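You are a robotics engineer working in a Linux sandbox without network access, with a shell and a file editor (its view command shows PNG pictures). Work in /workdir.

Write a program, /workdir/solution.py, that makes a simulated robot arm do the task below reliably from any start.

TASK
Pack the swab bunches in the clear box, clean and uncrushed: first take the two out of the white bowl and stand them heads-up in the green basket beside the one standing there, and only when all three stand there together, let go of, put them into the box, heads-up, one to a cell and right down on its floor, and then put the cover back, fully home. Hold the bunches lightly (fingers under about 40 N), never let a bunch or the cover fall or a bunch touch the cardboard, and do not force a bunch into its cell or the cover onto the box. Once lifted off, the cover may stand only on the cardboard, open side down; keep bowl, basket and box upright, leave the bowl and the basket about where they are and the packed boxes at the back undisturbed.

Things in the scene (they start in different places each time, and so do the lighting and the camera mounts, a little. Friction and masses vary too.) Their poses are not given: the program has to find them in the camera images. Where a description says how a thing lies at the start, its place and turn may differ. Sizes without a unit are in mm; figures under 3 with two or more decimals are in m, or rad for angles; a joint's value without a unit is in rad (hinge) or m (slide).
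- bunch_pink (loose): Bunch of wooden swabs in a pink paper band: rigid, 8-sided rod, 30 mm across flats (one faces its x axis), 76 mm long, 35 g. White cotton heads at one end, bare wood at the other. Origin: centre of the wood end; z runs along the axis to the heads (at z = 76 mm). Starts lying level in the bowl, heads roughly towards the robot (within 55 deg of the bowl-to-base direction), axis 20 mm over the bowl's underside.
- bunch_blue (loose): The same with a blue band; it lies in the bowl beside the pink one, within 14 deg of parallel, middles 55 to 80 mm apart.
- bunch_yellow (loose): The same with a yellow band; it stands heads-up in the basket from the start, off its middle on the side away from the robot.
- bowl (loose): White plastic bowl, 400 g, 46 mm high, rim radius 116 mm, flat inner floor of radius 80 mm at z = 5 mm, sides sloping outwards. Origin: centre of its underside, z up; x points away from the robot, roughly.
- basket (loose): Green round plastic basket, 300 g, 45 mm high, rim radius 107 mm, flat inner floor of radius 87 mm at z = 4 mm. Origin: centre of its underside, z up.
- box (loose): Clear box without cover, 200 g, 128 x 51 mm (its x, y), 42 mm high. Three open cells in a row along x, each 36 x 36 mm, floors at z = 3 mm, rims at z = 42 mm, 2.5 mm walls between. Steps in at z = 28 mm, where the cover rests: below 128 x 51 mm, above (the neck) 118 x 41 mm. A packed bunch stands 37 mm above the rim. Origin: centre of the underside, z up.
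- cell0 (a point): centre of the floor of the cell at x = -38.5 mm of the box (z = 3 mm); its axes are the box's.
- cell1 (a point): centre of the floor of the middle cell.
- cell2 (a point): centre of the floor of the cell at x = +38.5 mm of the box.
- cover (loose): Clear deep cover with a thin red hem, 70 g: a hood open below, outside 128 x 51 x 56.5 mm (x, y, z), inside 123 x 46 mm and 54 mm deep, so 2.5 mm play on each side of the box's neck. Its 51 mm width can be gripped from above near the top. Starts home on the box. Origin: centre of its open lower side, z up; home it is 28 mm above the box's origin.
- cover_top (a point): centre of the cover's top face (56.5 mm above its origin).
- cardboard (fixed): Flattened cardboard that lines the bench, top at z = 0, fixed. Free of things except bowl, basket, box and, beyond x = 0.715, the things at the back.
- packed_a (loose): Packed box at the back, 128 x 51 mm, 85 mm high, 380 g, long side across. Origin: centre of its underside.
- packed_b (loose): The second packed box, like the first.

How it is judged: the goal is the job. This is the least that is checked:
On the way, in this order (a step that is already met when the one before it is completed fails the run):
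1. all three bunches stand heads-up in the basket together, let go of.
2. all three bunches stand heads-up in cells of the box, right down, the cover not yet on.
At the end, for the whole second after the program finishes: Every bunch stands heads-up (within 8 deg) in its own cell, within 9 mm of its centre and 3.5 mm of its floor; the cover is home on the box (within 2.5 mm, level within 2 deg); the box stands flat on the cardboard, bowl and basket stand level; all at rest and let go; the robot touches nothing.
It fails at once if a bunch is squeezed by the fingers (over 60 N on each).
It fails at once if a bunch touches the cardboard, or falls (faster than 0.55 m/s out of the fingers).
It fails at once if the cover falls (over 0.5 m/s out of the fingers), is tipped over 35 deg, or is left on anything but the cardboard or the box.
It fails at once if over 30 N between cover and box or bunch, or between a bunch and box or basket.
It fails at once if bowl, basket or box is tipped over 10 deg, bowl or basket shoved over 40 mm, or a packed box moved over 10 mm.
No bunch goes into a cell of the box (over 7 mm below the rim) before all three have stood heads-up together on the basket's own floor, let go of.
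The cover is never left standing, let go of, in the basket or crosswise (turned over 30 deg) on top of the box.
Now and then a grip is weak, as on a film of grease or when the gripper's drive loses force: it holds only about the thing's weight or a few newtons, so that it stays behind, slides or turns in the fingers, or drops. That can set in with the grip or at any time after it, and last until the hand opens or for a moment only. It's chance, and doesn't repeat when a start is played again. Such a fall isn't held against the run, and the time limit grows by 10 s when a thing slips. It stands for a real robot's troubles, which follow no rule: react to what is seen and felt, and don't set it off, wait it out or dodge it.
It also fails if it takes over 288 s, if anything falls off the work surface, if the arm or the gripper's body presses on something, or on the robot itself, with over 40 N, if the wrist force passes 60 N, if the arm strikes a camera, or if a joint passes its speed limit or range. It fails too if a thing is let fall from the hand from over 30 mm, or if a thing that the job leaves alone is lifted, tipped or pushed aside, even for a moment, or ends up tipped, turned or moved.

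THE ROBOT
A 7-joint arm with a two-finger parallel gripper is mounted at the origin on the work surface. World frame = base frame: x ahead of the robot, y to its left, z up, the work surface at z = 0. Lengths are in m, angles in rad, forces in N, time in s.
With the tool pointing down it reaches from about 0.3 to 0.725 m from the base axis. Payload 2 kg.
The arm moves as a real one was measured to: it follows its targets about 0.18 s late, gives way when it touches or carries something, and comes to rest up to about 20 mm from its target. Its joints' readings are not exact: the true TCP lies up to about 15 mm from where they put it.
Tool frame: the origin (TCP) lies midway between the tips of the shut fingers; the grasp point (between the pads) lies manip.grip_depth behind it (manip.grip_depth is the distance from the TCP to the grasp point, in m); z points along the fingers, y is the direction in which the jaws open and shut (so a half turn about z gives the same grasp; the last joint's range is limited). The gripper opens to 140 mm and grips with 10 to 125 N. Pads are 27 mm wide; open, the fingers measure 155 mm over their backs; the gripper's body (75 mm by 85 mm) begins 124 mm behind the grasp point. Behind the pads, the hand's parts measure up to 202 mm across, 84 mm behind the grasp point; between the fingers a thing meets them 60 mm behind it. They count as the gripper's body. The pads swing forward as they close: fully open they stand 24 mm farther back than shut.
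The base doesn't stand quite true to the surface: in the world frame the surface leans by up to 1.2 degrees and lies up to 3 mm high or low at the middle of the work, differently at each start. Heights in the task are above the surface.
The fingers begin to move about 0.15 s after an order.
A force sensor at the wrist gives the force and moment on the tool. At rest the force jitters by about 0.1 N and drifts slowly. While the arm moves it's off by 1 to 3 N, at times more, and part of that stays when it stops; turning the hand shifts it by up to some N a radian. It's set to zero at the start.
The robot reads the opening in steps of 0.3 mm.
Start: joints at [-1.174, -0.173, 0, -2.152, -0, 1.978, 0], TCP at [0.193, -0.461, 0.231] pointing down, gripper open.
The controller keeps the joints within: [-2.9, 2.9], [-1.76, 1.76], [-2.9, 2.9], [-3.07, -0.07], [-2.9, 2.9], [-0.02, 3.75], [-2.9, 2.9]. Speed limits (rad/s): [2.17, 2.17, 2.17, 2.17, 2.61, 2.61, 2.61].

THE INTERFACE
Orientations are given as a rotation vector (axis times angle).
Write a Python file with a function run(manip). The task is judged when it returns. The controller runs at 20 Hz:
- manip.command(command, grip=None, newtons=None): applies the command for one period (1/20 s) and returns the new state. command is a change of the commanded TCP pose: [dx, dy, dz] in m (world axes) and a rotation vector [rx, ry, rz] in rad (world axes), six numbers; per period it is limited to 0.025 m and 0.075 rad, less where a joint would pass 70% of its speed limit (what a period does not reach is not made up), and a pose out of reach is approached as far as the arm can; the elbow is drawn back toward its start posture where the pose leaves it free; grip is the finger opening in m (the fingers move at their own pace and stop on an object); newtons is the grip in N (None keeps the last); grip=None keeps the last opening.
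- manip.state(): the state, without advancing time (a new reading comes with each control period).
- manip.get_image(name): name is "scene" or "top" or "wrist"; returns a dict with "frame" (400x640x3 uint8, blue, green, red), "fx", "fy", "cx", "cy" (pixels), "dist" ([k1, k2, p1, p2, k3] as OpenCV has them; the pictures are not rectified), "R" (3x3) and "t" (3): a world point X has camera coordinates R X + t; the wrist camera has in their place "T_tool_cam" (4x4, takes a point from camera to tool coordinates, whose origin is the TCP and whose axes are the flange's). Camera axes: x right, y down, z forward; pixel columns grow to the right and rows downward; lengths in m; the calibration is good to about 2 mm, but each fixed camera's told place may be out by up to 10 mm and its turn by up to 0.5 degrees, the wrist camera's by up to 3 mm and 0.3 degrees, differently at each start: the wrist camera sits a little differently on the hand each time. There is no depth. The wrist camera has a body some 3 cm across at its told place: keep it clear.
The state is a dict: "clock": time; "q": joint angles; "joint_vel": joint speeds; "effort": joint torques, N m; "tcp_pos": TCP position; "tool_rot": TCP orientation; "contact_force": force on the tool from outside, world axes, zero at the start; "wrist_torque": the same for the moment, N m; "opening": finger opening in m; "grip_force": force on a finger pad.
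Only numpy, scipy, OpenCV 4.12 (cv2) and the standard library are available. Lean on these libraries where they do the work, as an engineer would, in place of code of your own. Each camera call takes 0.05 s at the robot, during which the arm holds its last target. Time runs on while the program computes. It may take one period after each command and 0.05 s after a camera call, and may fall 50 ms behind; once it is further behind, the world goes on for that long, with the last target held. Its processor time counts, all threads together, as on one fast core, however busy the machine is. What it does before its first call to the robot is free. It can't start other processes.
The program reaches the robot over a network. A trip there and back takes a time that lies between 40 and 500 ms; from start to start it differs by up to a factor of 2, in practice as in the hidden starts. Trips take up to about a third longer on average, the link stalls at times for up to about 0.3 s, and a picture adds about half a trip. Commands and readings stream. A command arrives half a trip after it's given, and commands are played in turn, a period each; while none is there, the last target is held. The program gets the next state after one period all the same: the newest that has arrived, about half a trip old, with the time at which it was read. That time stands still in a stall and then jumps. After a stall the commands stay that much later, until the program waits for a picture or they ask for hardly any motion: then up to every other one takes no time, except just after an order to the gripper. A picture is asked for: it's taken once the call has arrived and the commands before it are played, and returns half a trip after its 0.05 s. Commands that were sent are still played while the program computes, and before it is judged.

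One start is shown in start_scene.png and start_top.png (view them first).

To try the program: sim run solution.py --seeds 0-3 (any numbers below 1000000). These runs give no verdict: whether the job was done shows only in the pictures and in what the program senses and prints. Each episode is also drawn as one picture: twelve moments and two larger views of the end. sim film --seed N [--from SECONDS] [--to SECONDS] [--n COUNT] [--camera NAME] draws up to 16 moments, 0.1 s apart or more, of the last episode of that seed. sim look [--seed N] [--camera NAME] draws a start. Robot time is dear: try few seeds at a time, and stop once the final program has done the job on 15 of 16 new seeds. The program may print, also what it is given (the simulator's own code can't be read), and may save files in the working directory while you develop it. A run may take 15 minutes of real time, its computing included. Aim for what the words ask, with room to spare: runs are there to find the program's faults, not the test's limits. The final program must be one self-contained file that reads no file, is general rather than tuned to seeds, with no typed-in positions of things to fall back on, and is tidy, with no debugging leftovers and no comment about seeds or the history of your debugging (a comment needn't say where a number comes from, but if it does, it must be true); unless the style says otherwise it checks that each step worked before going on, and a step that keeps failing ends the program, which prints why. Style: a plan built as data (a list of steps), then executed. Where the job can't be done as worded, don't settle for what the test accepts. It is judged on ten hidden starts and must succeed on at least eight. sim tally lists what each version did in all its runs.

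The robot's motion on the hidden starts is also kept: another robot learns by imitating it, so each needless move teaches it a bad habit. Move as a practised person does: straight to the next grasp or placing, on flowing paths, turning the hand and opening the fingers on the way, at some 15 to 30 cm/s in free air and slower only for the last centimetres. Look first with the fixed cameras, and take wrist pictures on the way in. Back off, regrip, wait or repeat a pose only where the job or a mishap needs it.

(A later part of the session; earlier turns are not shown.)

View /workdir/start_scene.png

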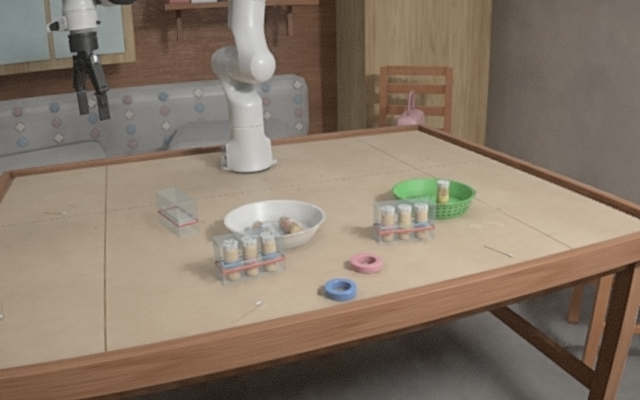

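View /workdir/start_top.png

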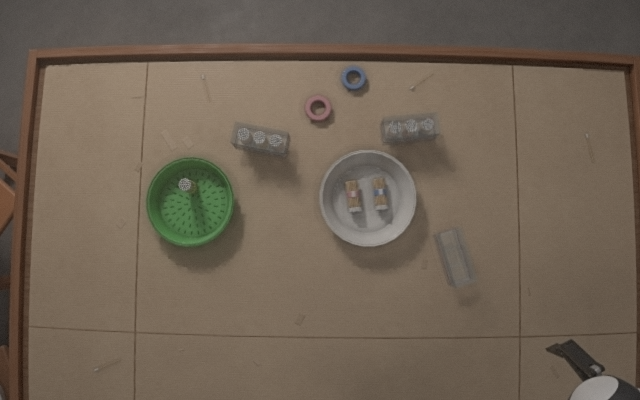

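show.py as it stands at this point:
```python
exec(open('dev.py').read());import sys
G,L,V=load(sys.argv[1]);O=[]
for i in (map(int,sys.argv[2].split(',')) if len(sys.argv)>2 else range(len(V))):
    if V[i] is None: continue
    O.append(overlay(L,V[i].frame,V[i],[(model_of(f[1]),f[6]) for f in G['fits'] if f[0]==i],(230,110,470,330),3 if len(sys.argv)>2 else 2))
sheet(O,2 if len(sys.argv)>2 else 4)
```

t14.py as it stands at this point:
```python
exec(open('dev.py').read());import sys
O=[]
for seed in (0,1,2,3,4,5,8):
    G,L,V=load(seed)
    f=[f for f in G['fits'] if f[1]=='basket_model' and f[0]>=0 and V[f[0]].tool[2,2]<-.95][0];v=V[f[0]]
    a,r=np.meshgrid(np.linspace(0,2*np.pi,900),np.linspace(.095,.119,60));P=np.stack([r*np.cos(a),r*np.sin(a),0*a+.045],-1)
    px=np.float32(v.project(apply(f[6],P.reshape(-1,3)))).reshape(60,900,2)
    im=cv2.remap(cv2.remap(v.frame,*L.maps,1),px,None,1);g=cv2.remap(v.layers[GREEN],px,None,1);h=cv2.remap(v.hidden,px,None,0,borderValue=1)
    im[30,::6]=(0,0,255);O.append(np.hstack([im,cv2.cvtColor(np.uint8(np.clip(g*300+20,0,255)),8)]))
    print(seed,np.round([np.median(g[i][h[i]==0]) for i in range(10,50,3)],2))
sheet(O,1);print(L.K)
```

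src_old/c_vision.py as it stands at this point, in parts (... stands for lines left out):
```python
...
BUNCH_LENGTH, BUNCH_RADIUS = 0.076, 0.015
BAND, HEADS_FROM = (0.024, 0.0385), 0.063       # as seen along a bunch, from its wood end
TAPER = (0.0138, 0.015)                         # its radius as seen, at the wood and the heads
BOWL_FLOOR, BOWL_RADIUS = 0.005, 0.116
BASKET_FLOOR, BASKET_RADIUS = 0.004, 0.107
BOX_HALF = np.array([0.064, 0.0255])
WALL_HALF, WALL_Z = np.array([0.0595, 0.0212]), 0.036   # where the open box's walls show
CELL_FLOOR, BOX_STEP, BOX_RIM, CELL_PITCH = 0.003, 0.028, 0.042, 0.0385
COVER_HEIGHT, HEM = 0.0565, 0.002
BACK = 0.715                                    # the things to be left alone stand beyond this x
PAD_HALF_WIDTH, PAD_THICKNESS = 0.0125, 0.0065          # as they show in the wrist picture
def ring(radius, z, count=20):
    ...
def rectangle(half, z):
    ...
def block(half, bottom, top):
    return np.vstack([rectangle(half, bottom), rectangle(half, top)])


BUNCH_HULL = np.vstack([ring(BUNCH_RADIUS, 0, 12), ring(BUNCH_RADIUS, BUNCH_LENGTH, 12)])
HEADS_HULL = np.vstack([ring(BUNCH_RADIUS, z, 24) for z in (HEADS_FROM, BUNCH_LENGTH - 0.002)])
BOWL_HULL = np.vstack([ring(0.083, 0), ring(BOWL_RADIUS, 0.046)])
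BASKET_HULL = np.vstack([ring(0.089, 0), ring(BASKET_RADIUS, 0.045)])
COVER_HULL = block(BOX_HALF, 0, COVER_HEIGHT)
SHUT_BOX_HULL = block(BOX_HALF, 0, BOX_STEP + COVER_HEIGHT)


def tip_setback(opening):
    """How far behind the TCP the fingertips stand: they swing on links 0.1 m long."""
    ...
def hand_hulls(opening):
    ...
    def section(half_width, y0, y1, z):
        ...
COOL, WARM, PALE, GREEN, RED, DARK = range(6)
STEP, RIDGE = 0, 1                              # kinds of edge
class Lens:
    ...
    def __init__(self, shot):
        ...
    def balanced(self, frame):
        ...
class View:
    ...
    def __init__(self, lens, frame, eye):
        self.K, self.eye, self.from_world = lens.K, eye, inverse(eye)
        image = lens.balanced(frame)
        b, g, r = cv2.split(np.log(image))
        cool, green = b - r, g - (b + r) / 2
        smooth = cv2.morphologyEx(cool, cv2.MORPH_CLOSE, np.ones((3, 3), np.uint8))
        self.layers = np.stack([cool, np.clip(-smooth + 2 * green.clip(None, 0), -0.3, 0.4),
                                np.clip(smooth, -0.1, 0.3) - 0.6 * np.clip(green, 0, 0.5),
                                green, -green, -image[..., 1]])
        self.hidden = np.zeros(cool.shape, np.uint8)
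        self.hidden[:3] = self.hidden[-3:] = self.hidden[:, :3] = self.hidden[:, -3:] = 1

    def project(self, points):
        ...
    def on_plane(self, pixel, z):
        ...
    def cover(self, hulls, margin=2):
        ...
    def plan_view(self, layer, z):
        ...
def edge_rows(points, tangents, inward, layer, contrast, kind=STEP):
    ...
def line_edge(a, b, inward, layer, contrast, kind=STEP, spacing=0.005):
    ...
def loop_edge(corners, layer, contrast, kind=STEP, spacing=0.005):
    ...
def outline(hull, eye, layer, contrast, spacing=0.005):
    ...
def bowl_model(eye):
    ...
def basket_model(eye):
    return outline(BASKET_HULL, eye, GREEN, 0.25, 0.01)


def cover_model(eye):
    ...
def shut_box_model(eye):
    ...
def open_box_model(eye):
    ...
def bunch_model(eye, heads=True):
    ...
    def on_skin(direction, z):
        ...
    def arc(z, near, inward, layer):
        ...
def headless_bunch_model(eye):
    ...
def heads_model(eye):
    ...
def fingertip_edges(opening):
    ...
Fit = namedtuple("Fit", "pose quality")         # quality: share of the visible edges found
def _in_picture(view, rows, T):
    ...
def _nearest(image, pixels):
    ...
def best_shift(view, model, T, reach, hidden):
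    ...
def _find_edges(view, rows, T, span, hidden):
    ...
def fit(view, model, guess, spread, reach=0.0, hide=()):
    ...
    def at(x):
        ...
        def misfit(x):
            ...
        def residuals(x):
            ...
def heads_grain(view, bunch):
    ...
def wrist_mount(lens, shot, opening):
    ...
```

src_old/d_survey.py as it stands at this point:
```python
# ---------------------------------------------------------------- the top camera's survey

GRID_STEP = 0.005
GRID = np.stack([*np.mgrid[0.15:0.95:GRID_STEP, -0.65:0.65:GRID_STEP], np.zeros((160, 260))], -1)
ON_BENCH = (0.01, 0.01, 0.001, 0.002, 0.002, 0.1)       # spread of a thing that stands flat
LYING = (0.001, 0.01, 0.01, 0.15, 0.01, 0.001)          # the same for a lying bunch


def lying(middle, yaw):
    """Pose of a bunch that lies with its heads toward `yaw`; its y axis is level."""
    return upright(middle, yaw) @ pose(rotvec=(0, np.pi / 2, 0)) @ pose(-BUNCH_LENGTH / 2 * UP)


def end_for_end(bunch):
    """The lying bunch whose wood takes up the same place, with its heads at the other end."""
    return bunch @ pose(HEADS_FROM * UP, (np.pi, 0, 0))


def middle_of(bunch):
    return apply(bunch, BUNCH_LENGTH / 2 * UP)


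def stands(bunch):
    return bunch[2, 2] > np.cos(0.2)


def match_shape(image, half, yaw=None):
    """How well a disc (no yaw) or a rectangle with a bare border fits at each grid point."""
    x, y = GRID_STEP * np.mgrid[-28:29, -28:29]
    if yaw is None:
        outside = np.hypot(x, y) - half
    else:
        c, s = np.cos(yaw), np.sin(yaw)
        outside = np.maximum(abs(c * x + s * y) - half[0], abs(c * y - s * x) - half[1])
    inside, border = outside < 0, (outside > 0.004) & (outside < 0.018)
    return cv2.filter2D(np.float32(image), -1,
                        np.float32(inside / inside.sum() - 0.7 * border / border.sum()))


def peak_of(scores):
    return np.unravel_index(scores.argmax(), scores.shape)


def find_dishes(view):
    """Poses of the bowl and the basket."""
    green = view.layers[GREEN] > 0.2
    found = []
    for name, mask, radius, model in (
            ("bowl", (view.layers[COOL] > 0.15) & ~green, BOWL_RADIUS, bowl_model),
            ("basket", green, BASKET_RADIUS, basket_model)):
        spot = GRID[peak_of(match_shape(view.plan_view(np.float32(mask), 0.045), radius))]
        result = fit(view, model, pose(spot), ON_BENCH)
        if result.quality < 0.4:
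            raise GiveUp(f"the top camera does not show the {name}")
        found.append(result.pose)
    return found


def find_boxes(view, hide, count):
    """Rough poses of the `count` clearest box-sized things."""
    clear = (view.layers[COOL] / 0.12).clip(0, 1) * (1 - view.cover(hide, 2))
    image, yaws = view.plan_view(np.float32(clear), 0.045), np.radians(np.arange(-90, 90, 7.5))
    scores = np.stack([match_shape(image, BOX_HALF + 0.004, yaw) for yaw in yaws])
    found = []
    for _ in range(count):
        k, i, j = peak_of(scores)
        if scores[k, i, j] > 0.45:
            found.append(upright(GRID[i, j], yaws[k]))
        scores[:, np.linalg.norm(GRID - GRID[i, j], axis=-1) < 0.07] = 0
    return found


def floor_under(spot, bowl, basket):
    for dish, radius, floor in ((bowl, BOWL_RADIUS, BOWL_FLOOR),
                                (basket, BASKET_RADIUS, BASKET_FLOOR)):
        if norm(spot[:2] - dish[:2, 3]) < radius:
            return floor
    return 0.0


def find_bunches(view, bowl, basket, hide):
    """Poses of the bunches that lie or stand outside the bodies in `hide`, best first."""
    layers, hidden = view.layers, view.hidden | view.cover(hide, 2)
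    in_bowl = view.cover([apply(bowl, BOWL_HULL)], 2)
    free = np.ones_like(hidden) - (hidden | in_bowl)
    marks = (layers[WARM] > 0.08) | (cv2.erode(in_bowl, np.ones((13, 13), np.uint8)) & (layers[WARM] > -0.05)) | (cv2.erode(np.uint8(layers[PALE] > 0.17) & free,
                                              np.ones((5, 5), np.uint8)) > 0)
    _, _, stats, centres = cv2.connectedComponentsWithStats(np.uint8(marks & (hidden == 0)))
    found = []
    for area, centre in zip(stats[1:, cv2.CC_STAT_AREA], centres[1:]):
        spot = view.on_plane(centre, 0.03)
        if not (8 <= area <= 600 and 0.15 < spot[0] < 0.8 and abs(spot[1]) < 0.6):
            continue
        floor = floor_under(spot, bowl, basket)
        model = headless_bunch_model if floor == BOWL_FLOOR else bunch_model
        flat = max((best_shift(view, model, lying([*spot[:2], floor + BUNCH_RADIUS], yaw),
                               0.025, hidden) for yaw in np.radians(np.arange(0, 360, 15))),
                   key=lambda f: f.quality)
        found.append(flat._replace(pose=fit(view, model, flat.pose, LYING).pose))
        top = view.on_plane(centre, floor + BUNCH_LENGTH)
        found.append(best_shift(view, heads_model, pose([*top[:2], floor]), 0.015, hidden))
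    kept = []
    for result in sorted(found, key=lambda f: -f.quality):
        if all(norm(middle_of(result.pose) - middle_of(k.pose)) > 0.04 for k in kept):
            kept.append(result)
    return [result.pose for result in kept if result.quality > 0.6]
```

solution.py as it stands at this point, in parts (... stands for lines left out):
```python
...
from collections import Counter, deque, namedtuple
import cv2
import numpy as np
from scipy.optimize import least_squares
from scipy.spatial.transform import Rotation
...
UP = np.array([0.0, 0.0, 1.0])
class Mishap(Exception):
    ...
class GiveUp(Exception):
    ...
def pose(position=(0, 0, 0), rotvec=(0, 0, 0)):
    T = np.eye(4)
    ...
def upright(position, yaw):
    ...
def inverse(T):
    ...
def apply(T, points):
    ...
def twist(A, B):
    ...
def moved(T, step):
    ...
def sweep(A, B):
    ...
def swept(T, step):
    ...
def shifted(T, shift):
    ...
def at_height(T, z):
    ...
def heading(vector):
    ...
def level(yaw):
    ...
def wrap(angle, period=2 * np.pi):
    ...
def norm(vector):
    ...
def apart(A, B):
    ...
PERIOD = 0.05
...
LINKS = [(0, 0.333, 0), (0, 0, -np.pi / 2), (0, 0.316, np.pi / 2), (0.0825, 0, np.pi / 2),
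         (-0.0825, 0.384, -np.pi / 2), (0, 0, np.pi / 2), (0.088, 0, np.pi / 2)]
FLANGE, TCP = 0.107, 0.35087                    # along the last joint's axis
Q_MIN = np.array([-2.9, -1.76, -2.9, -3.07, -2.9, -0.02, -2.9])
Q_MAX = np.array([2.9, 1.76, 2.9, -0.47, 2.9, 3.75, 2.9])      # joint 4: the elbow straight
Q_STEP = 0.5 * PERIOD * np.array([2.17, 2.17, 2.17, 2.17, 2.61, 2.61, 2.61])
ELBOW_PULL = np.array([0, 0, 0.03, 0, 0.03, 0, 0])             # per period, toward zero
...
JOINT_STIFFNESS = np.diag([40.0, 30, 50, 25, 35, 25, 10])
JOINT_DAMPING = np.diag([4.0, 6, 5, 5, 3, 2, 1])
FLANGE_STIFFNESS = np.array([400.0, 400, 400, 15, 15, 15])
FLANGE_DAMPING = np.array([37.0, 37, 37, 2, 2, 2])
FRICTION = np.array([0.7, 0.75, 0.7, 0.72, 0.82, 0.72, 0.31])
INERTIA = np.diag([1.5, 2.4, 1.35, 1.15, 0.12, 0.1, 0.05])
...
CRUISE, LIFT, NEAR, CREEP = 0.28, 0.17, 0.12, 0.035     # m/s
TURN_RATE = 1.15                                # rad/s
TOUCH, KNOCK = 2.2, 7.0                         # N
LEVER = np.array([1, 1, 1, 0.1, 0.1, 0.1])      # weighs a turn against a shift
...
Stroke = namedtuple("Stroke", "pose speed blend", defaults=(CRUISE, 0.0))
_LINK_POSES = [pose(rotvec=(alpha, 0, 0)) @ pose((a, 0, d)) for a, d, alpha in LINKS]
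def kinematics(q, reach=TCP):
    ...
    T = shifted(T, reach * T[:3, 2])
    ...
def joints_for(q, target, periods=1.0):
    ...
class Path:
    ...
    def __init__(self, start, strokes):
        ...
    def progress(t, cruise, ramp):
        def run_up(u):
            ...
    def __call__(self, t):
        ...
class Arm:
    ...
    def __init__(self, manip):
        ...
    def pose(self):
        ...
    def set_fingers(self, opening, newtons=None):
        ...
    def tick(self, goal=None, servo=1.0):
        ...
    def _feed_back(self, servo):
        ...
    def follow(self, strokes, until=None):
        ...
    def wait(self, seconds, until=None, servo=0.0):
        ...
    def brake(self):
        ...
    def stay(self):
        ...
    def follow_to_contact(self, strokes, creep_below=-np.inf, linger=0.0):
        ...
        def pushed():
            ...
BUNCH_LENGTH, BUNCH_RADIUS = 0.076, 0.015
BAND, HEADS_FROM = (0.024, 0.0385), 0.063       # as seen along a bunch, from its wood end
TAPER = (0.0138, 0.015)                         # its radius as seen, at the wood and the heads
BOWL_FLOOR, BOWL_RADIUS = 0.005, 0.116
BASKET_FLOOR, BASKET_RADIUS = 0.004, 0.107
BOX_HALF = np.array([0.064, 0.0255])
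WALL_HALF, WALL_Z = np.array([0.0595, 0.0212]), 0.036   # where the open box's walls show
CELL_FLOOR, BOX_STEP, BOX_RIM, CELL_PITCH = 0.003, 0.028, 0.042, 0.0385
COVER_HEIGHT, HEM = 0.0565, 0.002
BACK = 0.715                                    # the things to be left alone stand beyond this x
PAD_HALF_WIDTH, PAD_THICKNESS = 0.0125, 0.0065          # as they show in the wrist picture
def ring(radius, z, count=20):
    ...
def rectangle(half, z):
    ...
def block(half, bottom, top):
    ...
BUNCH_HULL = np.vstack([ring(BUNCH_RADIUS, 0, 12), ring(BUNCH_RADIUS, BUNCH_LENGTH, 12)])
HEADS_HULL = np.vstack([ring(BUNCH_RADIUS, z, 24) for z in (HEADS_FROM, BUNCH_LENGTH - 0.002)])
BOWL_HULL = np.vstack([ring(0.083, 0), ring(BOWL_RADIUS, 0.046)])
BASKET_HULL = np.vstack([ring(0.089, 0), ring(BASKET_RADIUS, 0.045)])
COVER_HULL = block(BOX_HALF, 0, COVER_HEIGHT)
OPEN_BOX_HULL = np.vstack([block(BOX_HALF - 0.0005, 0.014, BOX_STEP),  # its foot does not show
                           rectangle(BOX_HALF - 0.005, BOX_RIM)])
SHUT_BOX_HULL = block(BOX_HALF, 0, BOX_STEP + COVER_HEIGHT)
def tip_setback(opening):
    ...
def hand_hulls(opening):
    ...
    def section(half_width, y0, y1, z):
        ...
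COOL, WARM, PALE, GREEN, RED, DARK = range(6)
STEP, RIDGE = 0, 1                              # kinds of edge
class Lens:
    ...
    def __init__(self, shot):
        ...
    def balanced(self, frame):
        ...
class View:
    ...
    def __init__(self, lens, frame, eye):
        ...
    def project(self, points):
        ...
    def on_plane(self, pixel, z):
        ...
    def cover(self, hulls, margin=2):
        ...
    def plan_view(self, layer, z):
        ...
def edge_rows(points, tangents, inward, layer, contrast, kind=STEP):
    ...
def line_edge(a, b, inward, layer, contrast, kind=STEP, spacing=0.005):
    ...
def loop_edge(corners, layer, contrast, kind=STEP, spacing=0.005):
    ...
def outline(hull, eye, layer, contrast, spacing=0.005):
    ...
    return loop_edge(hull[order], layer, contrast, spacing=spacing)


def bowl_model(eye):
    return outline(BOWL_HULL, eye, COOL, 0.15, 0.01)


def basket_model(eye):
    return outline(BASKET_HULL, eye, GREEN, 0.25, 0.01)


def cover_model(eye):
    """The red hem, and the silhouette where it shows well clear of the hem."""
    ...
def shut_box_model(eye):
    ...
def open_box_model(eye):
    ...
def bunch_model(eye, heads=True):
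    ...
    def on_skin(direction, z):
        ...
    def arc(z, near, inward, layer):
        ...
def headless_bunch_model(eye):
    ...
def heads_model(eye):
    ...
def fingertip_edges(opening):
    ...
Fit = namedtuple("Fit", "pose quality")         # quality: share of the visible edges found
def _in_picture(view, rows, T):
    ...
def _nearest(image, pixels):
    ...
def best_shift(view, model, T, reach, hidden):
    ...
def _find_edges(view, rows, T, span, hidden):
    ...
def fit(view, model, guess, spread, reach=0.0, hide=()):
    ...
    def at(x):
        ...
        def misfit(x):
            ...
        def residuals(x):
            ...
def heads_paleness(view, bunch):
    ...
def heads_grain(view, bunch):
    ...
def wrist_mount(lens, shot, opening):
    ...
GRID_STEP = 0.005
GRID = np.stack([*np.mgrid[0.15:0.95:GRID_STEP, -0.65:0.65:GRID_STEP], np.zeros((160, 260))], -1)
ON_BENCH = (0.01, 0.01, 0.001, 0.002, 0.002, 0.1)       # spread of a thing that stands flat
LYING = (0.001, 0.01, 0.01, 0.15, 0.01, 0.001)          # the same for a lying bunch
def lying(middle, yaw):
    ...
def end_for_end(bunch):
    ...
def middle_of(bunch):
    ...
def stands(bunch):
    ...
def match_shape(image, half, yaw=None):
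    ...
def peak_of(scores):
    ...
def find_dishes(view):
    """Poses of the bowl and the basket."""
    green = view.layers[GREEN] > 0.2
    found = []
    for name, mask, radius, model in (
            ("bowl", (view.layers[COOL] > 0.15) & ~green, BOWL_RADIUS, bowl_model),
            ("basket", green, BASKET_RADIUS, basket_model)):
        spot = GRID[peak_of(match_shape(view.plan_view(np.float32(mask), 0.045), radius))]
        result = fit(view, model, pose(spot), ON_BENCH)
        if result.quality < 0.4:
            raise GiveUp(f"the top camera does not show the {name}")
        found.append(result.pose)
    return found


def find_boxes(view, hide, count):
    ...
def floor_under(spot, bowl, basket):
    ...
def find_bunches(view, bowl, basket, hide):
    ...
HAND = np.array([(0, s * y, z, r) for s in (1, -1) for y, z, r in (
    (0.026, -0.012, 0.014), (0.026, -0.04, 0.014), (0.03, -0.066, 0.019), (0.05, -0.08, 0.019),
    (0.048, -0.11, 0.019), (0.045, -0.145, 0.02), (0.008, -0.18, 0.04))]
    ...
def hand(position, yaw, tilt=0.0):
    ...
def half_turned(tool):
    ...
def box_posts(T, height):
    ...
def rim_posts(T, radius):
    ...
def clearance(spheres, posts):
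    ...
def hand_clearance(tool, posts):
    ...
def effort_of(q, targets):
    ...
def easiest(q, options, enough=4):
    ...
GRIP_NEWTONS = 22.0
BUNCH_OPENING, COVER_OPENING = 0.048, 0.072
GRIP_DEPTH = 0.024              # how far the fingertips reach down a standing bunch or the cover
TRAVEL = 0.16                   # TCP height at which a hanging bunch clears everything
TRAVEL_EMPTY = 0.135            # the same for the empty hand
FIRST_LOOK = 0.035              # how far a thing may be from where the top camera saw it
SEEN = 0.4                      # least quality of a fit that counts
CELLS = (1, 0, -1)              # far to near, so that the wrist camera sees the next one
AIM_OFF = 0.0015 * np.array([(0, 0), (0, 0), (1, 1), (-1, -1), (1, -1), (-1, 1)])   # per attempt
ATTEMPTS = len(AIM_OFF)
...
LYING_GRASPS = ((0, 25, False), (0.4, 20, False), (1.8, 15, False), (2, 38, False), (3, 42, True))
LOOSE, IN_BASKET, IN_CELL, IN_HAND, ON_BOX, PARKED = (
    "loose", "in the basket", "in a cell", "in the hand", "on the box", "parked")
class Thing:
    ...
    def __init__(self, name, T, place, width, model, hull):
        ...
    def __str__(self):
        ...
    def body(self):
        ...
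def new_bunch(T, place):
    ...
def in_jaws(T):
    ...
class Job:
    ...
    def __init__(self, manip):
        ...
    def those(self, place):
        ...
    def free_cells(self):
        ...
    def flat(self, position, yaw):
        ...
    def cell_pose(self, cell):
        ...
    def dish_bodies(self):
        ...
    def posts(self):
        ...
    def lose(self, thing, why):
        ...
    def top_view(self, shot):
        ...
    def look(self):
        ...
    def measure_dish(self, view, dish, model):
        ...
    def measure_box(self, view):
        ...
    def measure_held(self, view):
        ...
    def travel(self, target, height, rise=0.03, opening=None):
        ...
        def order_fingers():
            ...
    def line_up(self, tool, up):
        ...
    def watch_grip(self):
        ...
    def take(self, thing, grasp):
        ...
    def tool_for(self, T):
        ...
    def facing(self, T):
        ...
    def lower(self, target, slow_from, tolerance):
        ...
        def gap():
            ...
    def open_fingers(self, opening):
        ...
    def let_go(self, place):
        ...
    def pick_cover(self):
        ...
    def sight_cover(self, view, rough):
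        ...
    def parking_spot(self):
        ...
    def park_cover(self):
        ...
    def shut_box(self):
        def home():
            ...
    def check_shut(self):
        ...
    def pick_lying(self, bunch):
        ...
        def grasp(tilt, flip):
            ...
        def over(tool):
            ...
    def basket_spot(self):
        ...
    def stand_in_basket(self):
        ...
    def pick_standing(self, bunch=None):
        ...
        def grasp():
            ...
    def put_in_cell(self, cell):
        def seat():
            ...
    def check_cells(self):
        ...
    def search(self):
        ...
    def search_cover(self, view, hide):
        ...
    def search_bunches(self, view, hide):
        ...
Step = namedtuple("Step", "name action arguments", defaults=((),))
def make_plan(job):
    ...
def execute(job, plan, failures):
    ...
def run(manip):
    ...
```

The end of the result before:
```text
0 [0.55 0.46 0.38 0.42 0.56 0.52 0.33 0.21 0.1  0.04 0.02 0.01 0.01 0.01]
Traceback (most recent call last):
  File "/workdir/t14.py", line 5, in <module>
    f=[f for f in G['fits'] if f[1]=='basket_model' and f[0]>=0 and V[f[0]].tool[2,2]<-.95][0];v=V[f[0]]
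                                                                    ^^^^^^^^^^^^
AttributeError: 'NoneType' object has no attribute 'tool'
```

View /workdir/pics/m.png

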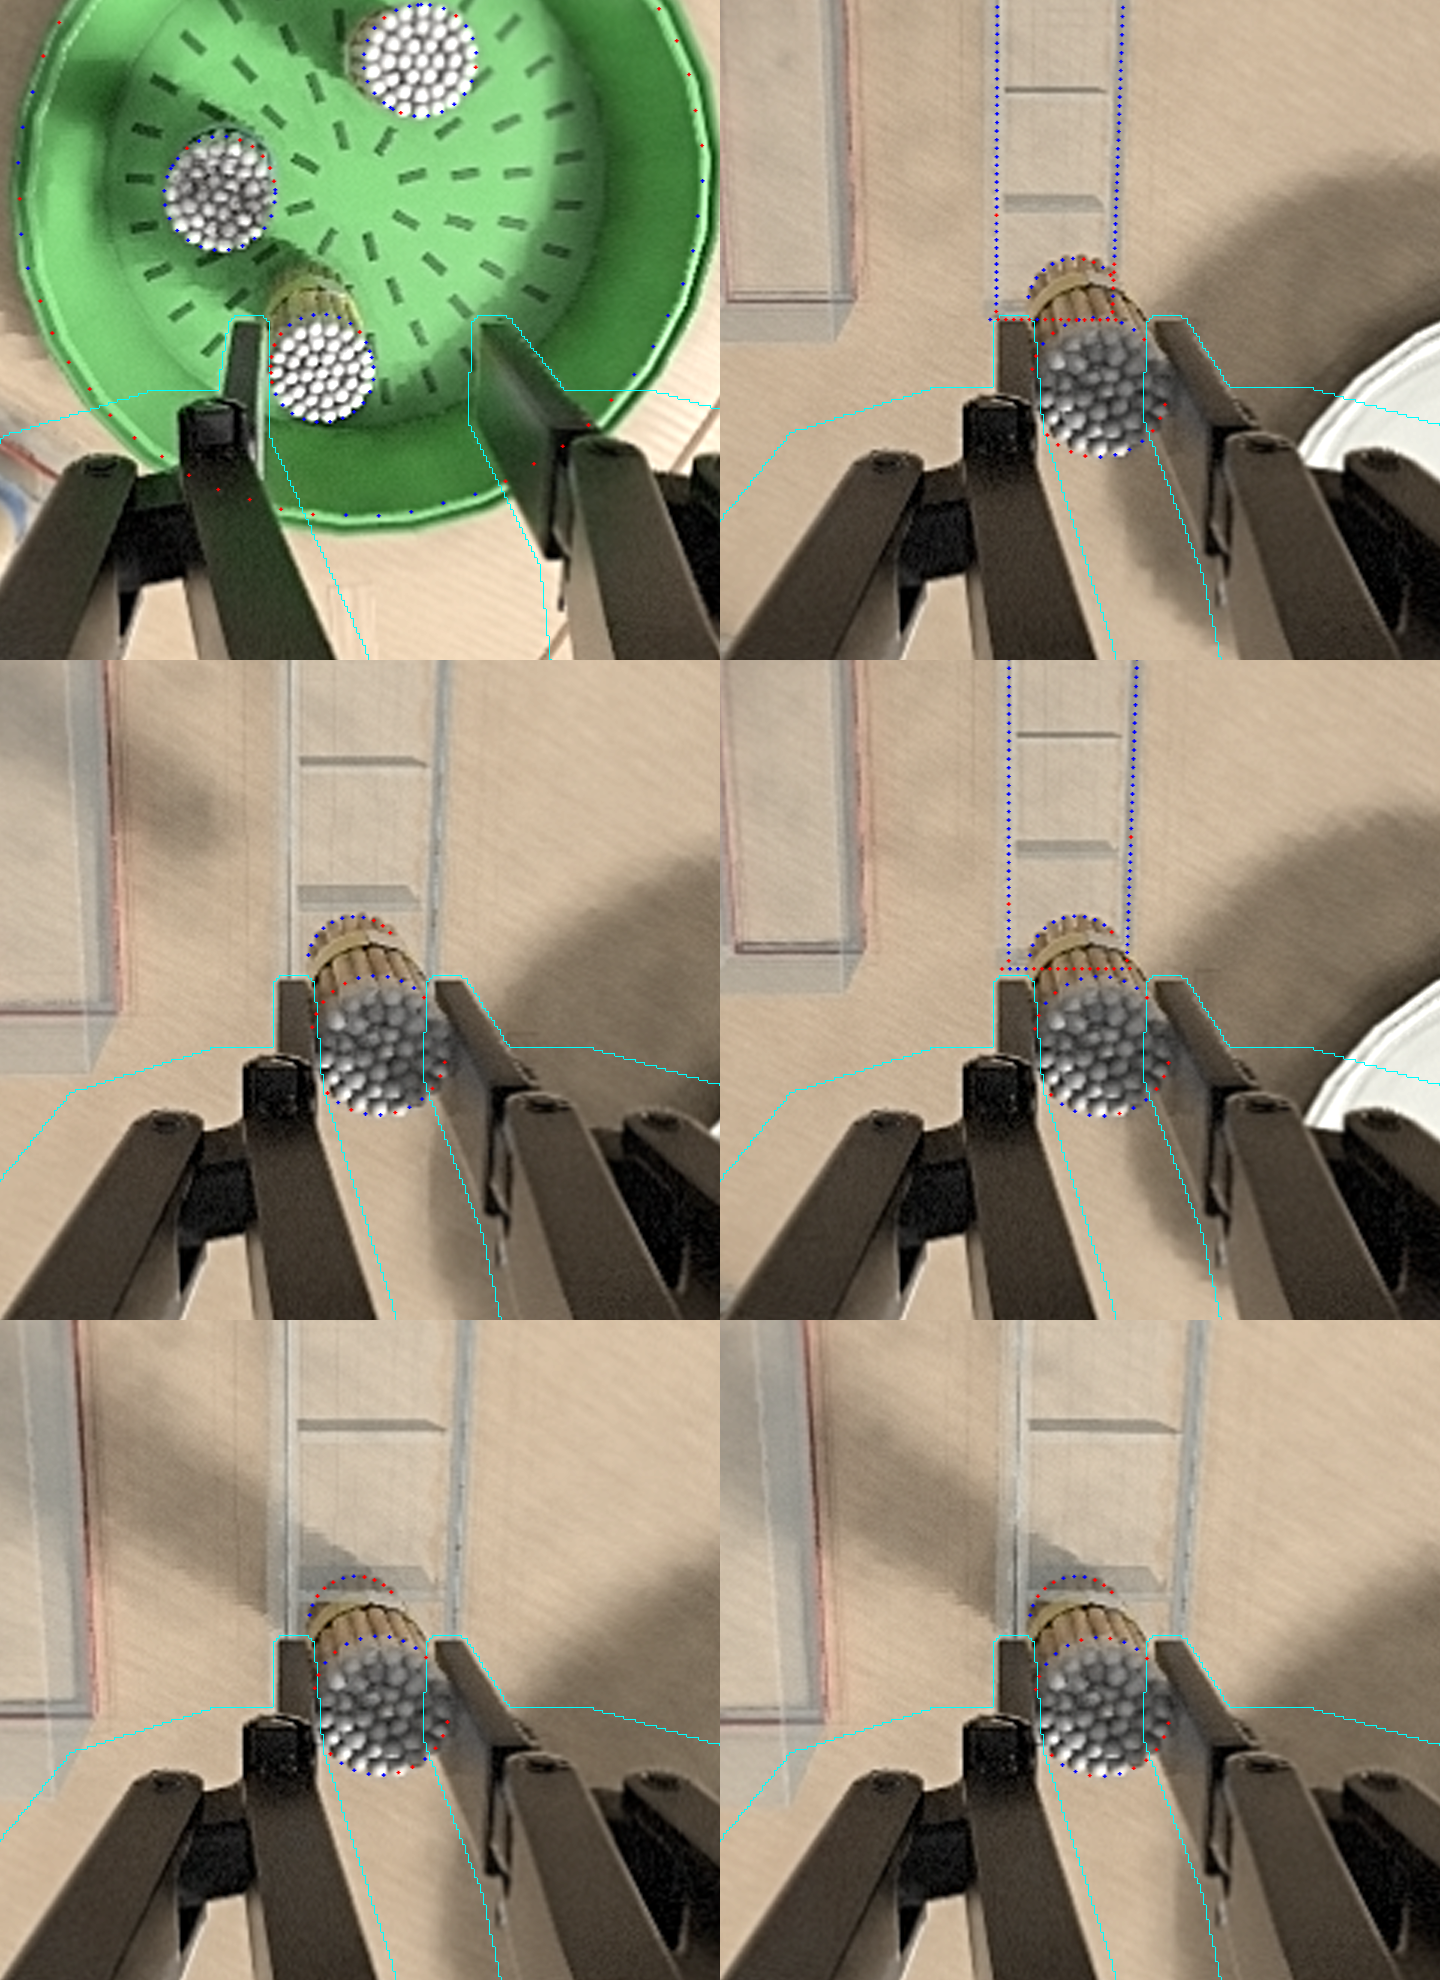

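```bash
cd /workdir && sed -i 's/and f\[0\]>=0 and/and f[0]>=0 and V[f[0]] and/' t14.py && timeout 100 python3 t14.py
```

View /workdir/pics/m.png

```text
0 [0.55 0.46 0.38 0.42 0.56 0.52 0.33 0.21 0.1  0.04 0.02 0.01 0.01 0.01]
1 [0.44 0.39 0.37 0.4  0.45 0.35 0.24 0.14 0.07 0.04 0.02 0.02 0.01 0.01]
2 [0.55 0.46 0.38 0.41 0.56 0.53 0.33 0.24 0.12 0.05 0.02 0.01 0.01 0.01]
3 [0.5  0.5  0.48 0.47 0.52 0.51 0.41 0.32 0.29 0.22 0.1  0.04 0.02 0.02]
4 [0.43 0.43 0.4  0.38 0.41 0.33 0.21 0.11 0.05 0.03 0.02 0.01 0.01 0.01]
5 [0.53 0.45 0.39 0.43 0.56 0.5  0.33 0.22 0.1  0.04 0.01 0.01 0.   0.  ]
8 [0.55 0.47 0.39 0.42 0.57 0.53 0.33 0.21 0.1  0.04 0.02 0.01 0.01 0.01]
[[317.1174   0.     323.2726]
 [  0.     317.1174 199.4945]
 [  0.       0.       1.    ]]
```

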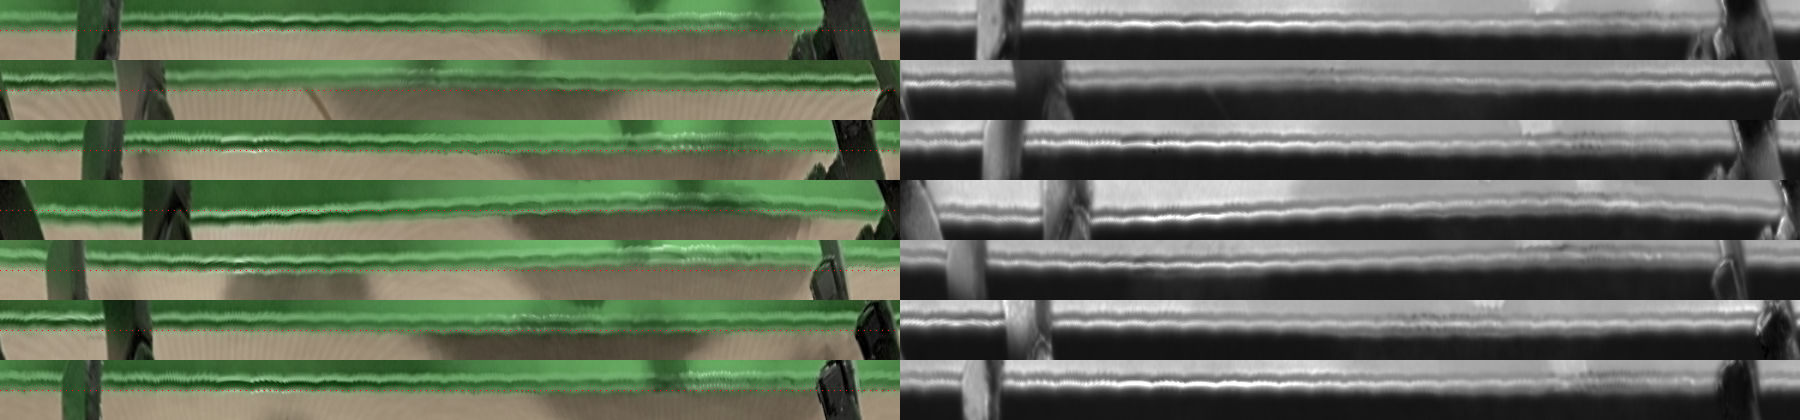

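```bash
cd /workdir && cat > t15.py <<'E'
exec(open('dev.py').read());import sys
def holds(G):
    out=[];cur=None
    for i,t in enumerate(G['ticks']):
        s=t[1];h=s['grip_force']>10 and s['opening']>.02
        if h and cur is None:cur=i
        if not h and cur is not None:
            if i-cur>40:out.append((cur,i-1))
            cur=None
    return out
def P(G,i):s=G['ticks'][i][1];return pose(s['tcp_pos'],s['tool_rot'])
D=[]
for seed in (0,1,2,3,4,5,8):
    G,L,V=load(seed);box=G['fits'][[f[0] for f in G['fits']].index(0)][6]@pose(-BOX_STEP*UP)
    H=holds(G)
    if seed==3:H.append((H[-1][1]+60,[i for i,t in enumerate(G['ticks']) if t[1]['clock']>43.2][0]));H[-1]=([i for i,t in enumerate(G['ticks']) if t[1]['clock']>31.3][0],H[-1][1])
    for a,b in H:
        if P(G,a)[2,2]>-.99 or G['ticks'][a][1]['opening']>.04:continue
        f=[f for f in G['fits'] if f[1]=='basket_model' and f[0]>=0 and G['looks'][f[0]][3]<=a][-1]
        h=apply(inverse(box),P(G,b)[:3,3])[2]-CELL_FLOOR
        D.append((seed,V[f[0]],f,P(G,a)[:3,3]-(h+BASKET_FLOOR)*UP))
def ev(name,fn):
    e=np.array([-apply(inverse(fn(v,f)),p)[2] for s,v,f,p in D])*1e3;print(name,e.round(1),'mean %.1f sd %.1f'%(e.mean(),e.std()))
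if __name__=='__main__':
  print([d[0] for d in D]);ev('logged',lambda v,f:f[6])
  for v in {id(d[1]):d[1] for d in D}.values():v.g=v.layers[GREEN].copy()
  for top in (.35,.28,.2):
    for s,v,f,p in D:v.layers[GREEN]=v.g.clip(None,top)
    for R in (.107,):
        hull=np.vstack([ring(.089,0),ring(R,.045,48)])
        for sp in (.008,.003):ev(f'{top} {R} {sp}',lambda v,f:fit(v,lambda e:outline(hull,e,GREEN,top*.6,.01),f[2],(.01,.01,.01,sp,sp,1e-4),f[4],f[5]).pose)
E
timeout 200 python3 t15.py
```

```text
[0, 0, 0, 1, 1, 1, 2, 2, 2, 3, 4, 4, 4, 5, 5, 5, 8, 8, 8]
logged [-3.6 -5.6 -1.8 -0.2  0.3  0.3 -3.9 -1.1 -0.5 -9.5 -0.6  0.4 -3.2 -3.3 -2.5 -1.9 -0.9  1.4  1.4] mean -1.8 sd 2.6
0.35 0.107 0.008 [-0.7 -3.6  0.9  0.5  2.5  3.  -0.6  1.6  2.1  1.9 -1.1  0.6  0.2  0.6  0.8  1.4  2.1  3.8  3.9] mean 1.0 sd 1.8
0.35 0.107 0.003 [-0.7 -3.6  0.9  0.4  2.8  3.5 -0.6  1.7  2.5  1.9 -1.1  0.7  0.5  0.6  0.8  2.2  2.   4.   3.8] mean 1.2 sd 1.8
0.28 0.107 0.008 [ 0.3 -2.1  1.8  1.3  3.3  4.   0.5  2.7  2.9  2.7 -0.   1.6  1.4  1.3  1.4  2.4  3.1  4.7  5. ] mean 2.0 sd 1.7
0.28 0.107 0.003 [ 0.3 -2.2  2.1  1.2  3.5  4.6  0.4  2.7  3.2  2.6 -0.1  1.7  1.6  1.3  1.5  3.1  3.1  4.9  5. ] mean 2.1 sd 1.8
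0.2 0.107 0.008 [ 1.9 -0.5  3.6  3.2  5.1  5.5  2.   4.4  4.8  4.3  1.7  3.8  4.7  3.   3.1  3.3  4.8  6.4  6.9] mean 3.8 sd 1.7
0.2 0.107 0.003 [ 1.9 -0.6  3.9  3.1  5.4  6.3  2.   4.4  5.2  4.1  1.8  3.9  4.7  3.   3.2  4.2  4.8  6.7  6.8] mean 3.9 sd 1.8
```

```bash
cd /workdir && python3 - <<'P'
def sub(f,a,b):
    t=open(f).read();assert t.count(a)==1,(f,a,t.count(a));open(f,'w').write(t.replace(a,b))
A,B,C,D,E,F=['src/'+x for x in('a_head.py','b_arm.py','c_vision.py','d_survey.py','e_reach.py','f_job.py')]
sub(C,"green, -green, -image","green.clip(None, 0.3), -green, -image")
sub(C,"BASKET_HULL = np.vstack([ring(0.089, 0), ring(BASKET_RADIUS, 0.045)])","BASKET_HULL = np.vstack([ring(0.089, 0), ring(BASKET_RADIUS + 0.0005, 0.045, 48)])")
sub(C,"outline(BASKET_HULL, eye, GREEN, 0.25, 0.01)","outline(BASKET_HULL, eye, GREEN, 0.18, 0.01)")
P
cat > t16.py <<'E'
exec(open('t15.py').read().split("if __name__")[0])
ev('top',lambda v,f:fit(v,basket_model,*f[2:6]).pose)
D=[];O=[]
for seed in (0,1,2,3,4,5,7,8):
    G,L,V=load(seed)
    for a,b in holds(G):
        if P(G,b)[2,2]<-.9:continue
        f=[f for f in G['fits'] if f[1]=='basket_model' and f[0]>=0 and G['looks'][f[0]][3]<=b][-1];v=V[f[0]]
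        g=[g for g in G['fits'] if g[0]==f[0] and g[1]=='bunch_model'][0]
        D.append((seed,v,f,apply(P(G,b)@inverse(v.tool)@g[6],[0,0,0])-BASKET_FLOOR*UP))
        O.append(overlay(L,v.frame,v,[(basket_model,fit(v,basket_model,*f[2:6]).pose),(bunch_model,g[6])],(200,120,500,360),2))
print([d[0] for d in D]);ev('logged',lambda v,f:f[6]);ev('new',lambda v,f:fit(v,basket_model,*f[2:6]).pose)
sheet(O[6:15],3)
E
timeout 200 python3 t16.py; cp pics/m.png pics/m2.png; timeout 100 python3 show.py 8 10,11,12,13
```

View /workdir/pics/m2.png

View /workdir/pics/m.png

```text
top [-1.4 -3.9  0.1 -0.4  1.6  2.3 -1.2  1.   1.2  1.1 -1.8 -0.3  0.  -0.4 -0.2  0.8  1.4  3.   3.3] mean 0.3 sd 1.7
[0, 0, 1, 1, 2, 2, 3, 3, 4, 4, 5, 5, 7, 8, 8]
logged [ 2.5 -1.8  1.  -1.3 -0.4 -0.7  7.  -5.5  0.9 -2.8 -0.6 -3.6 -3.5 -8.7 -3.6] mean -1.4 sd 3.5
new [ 3.1 -1.5 -0.4 -3.1  0.9 -0.2  7.  -2.9  1.1  0.9 -1.6 -3.4 -2.4 -3.4 -1.8] mean -0.5 sd 2.7
```

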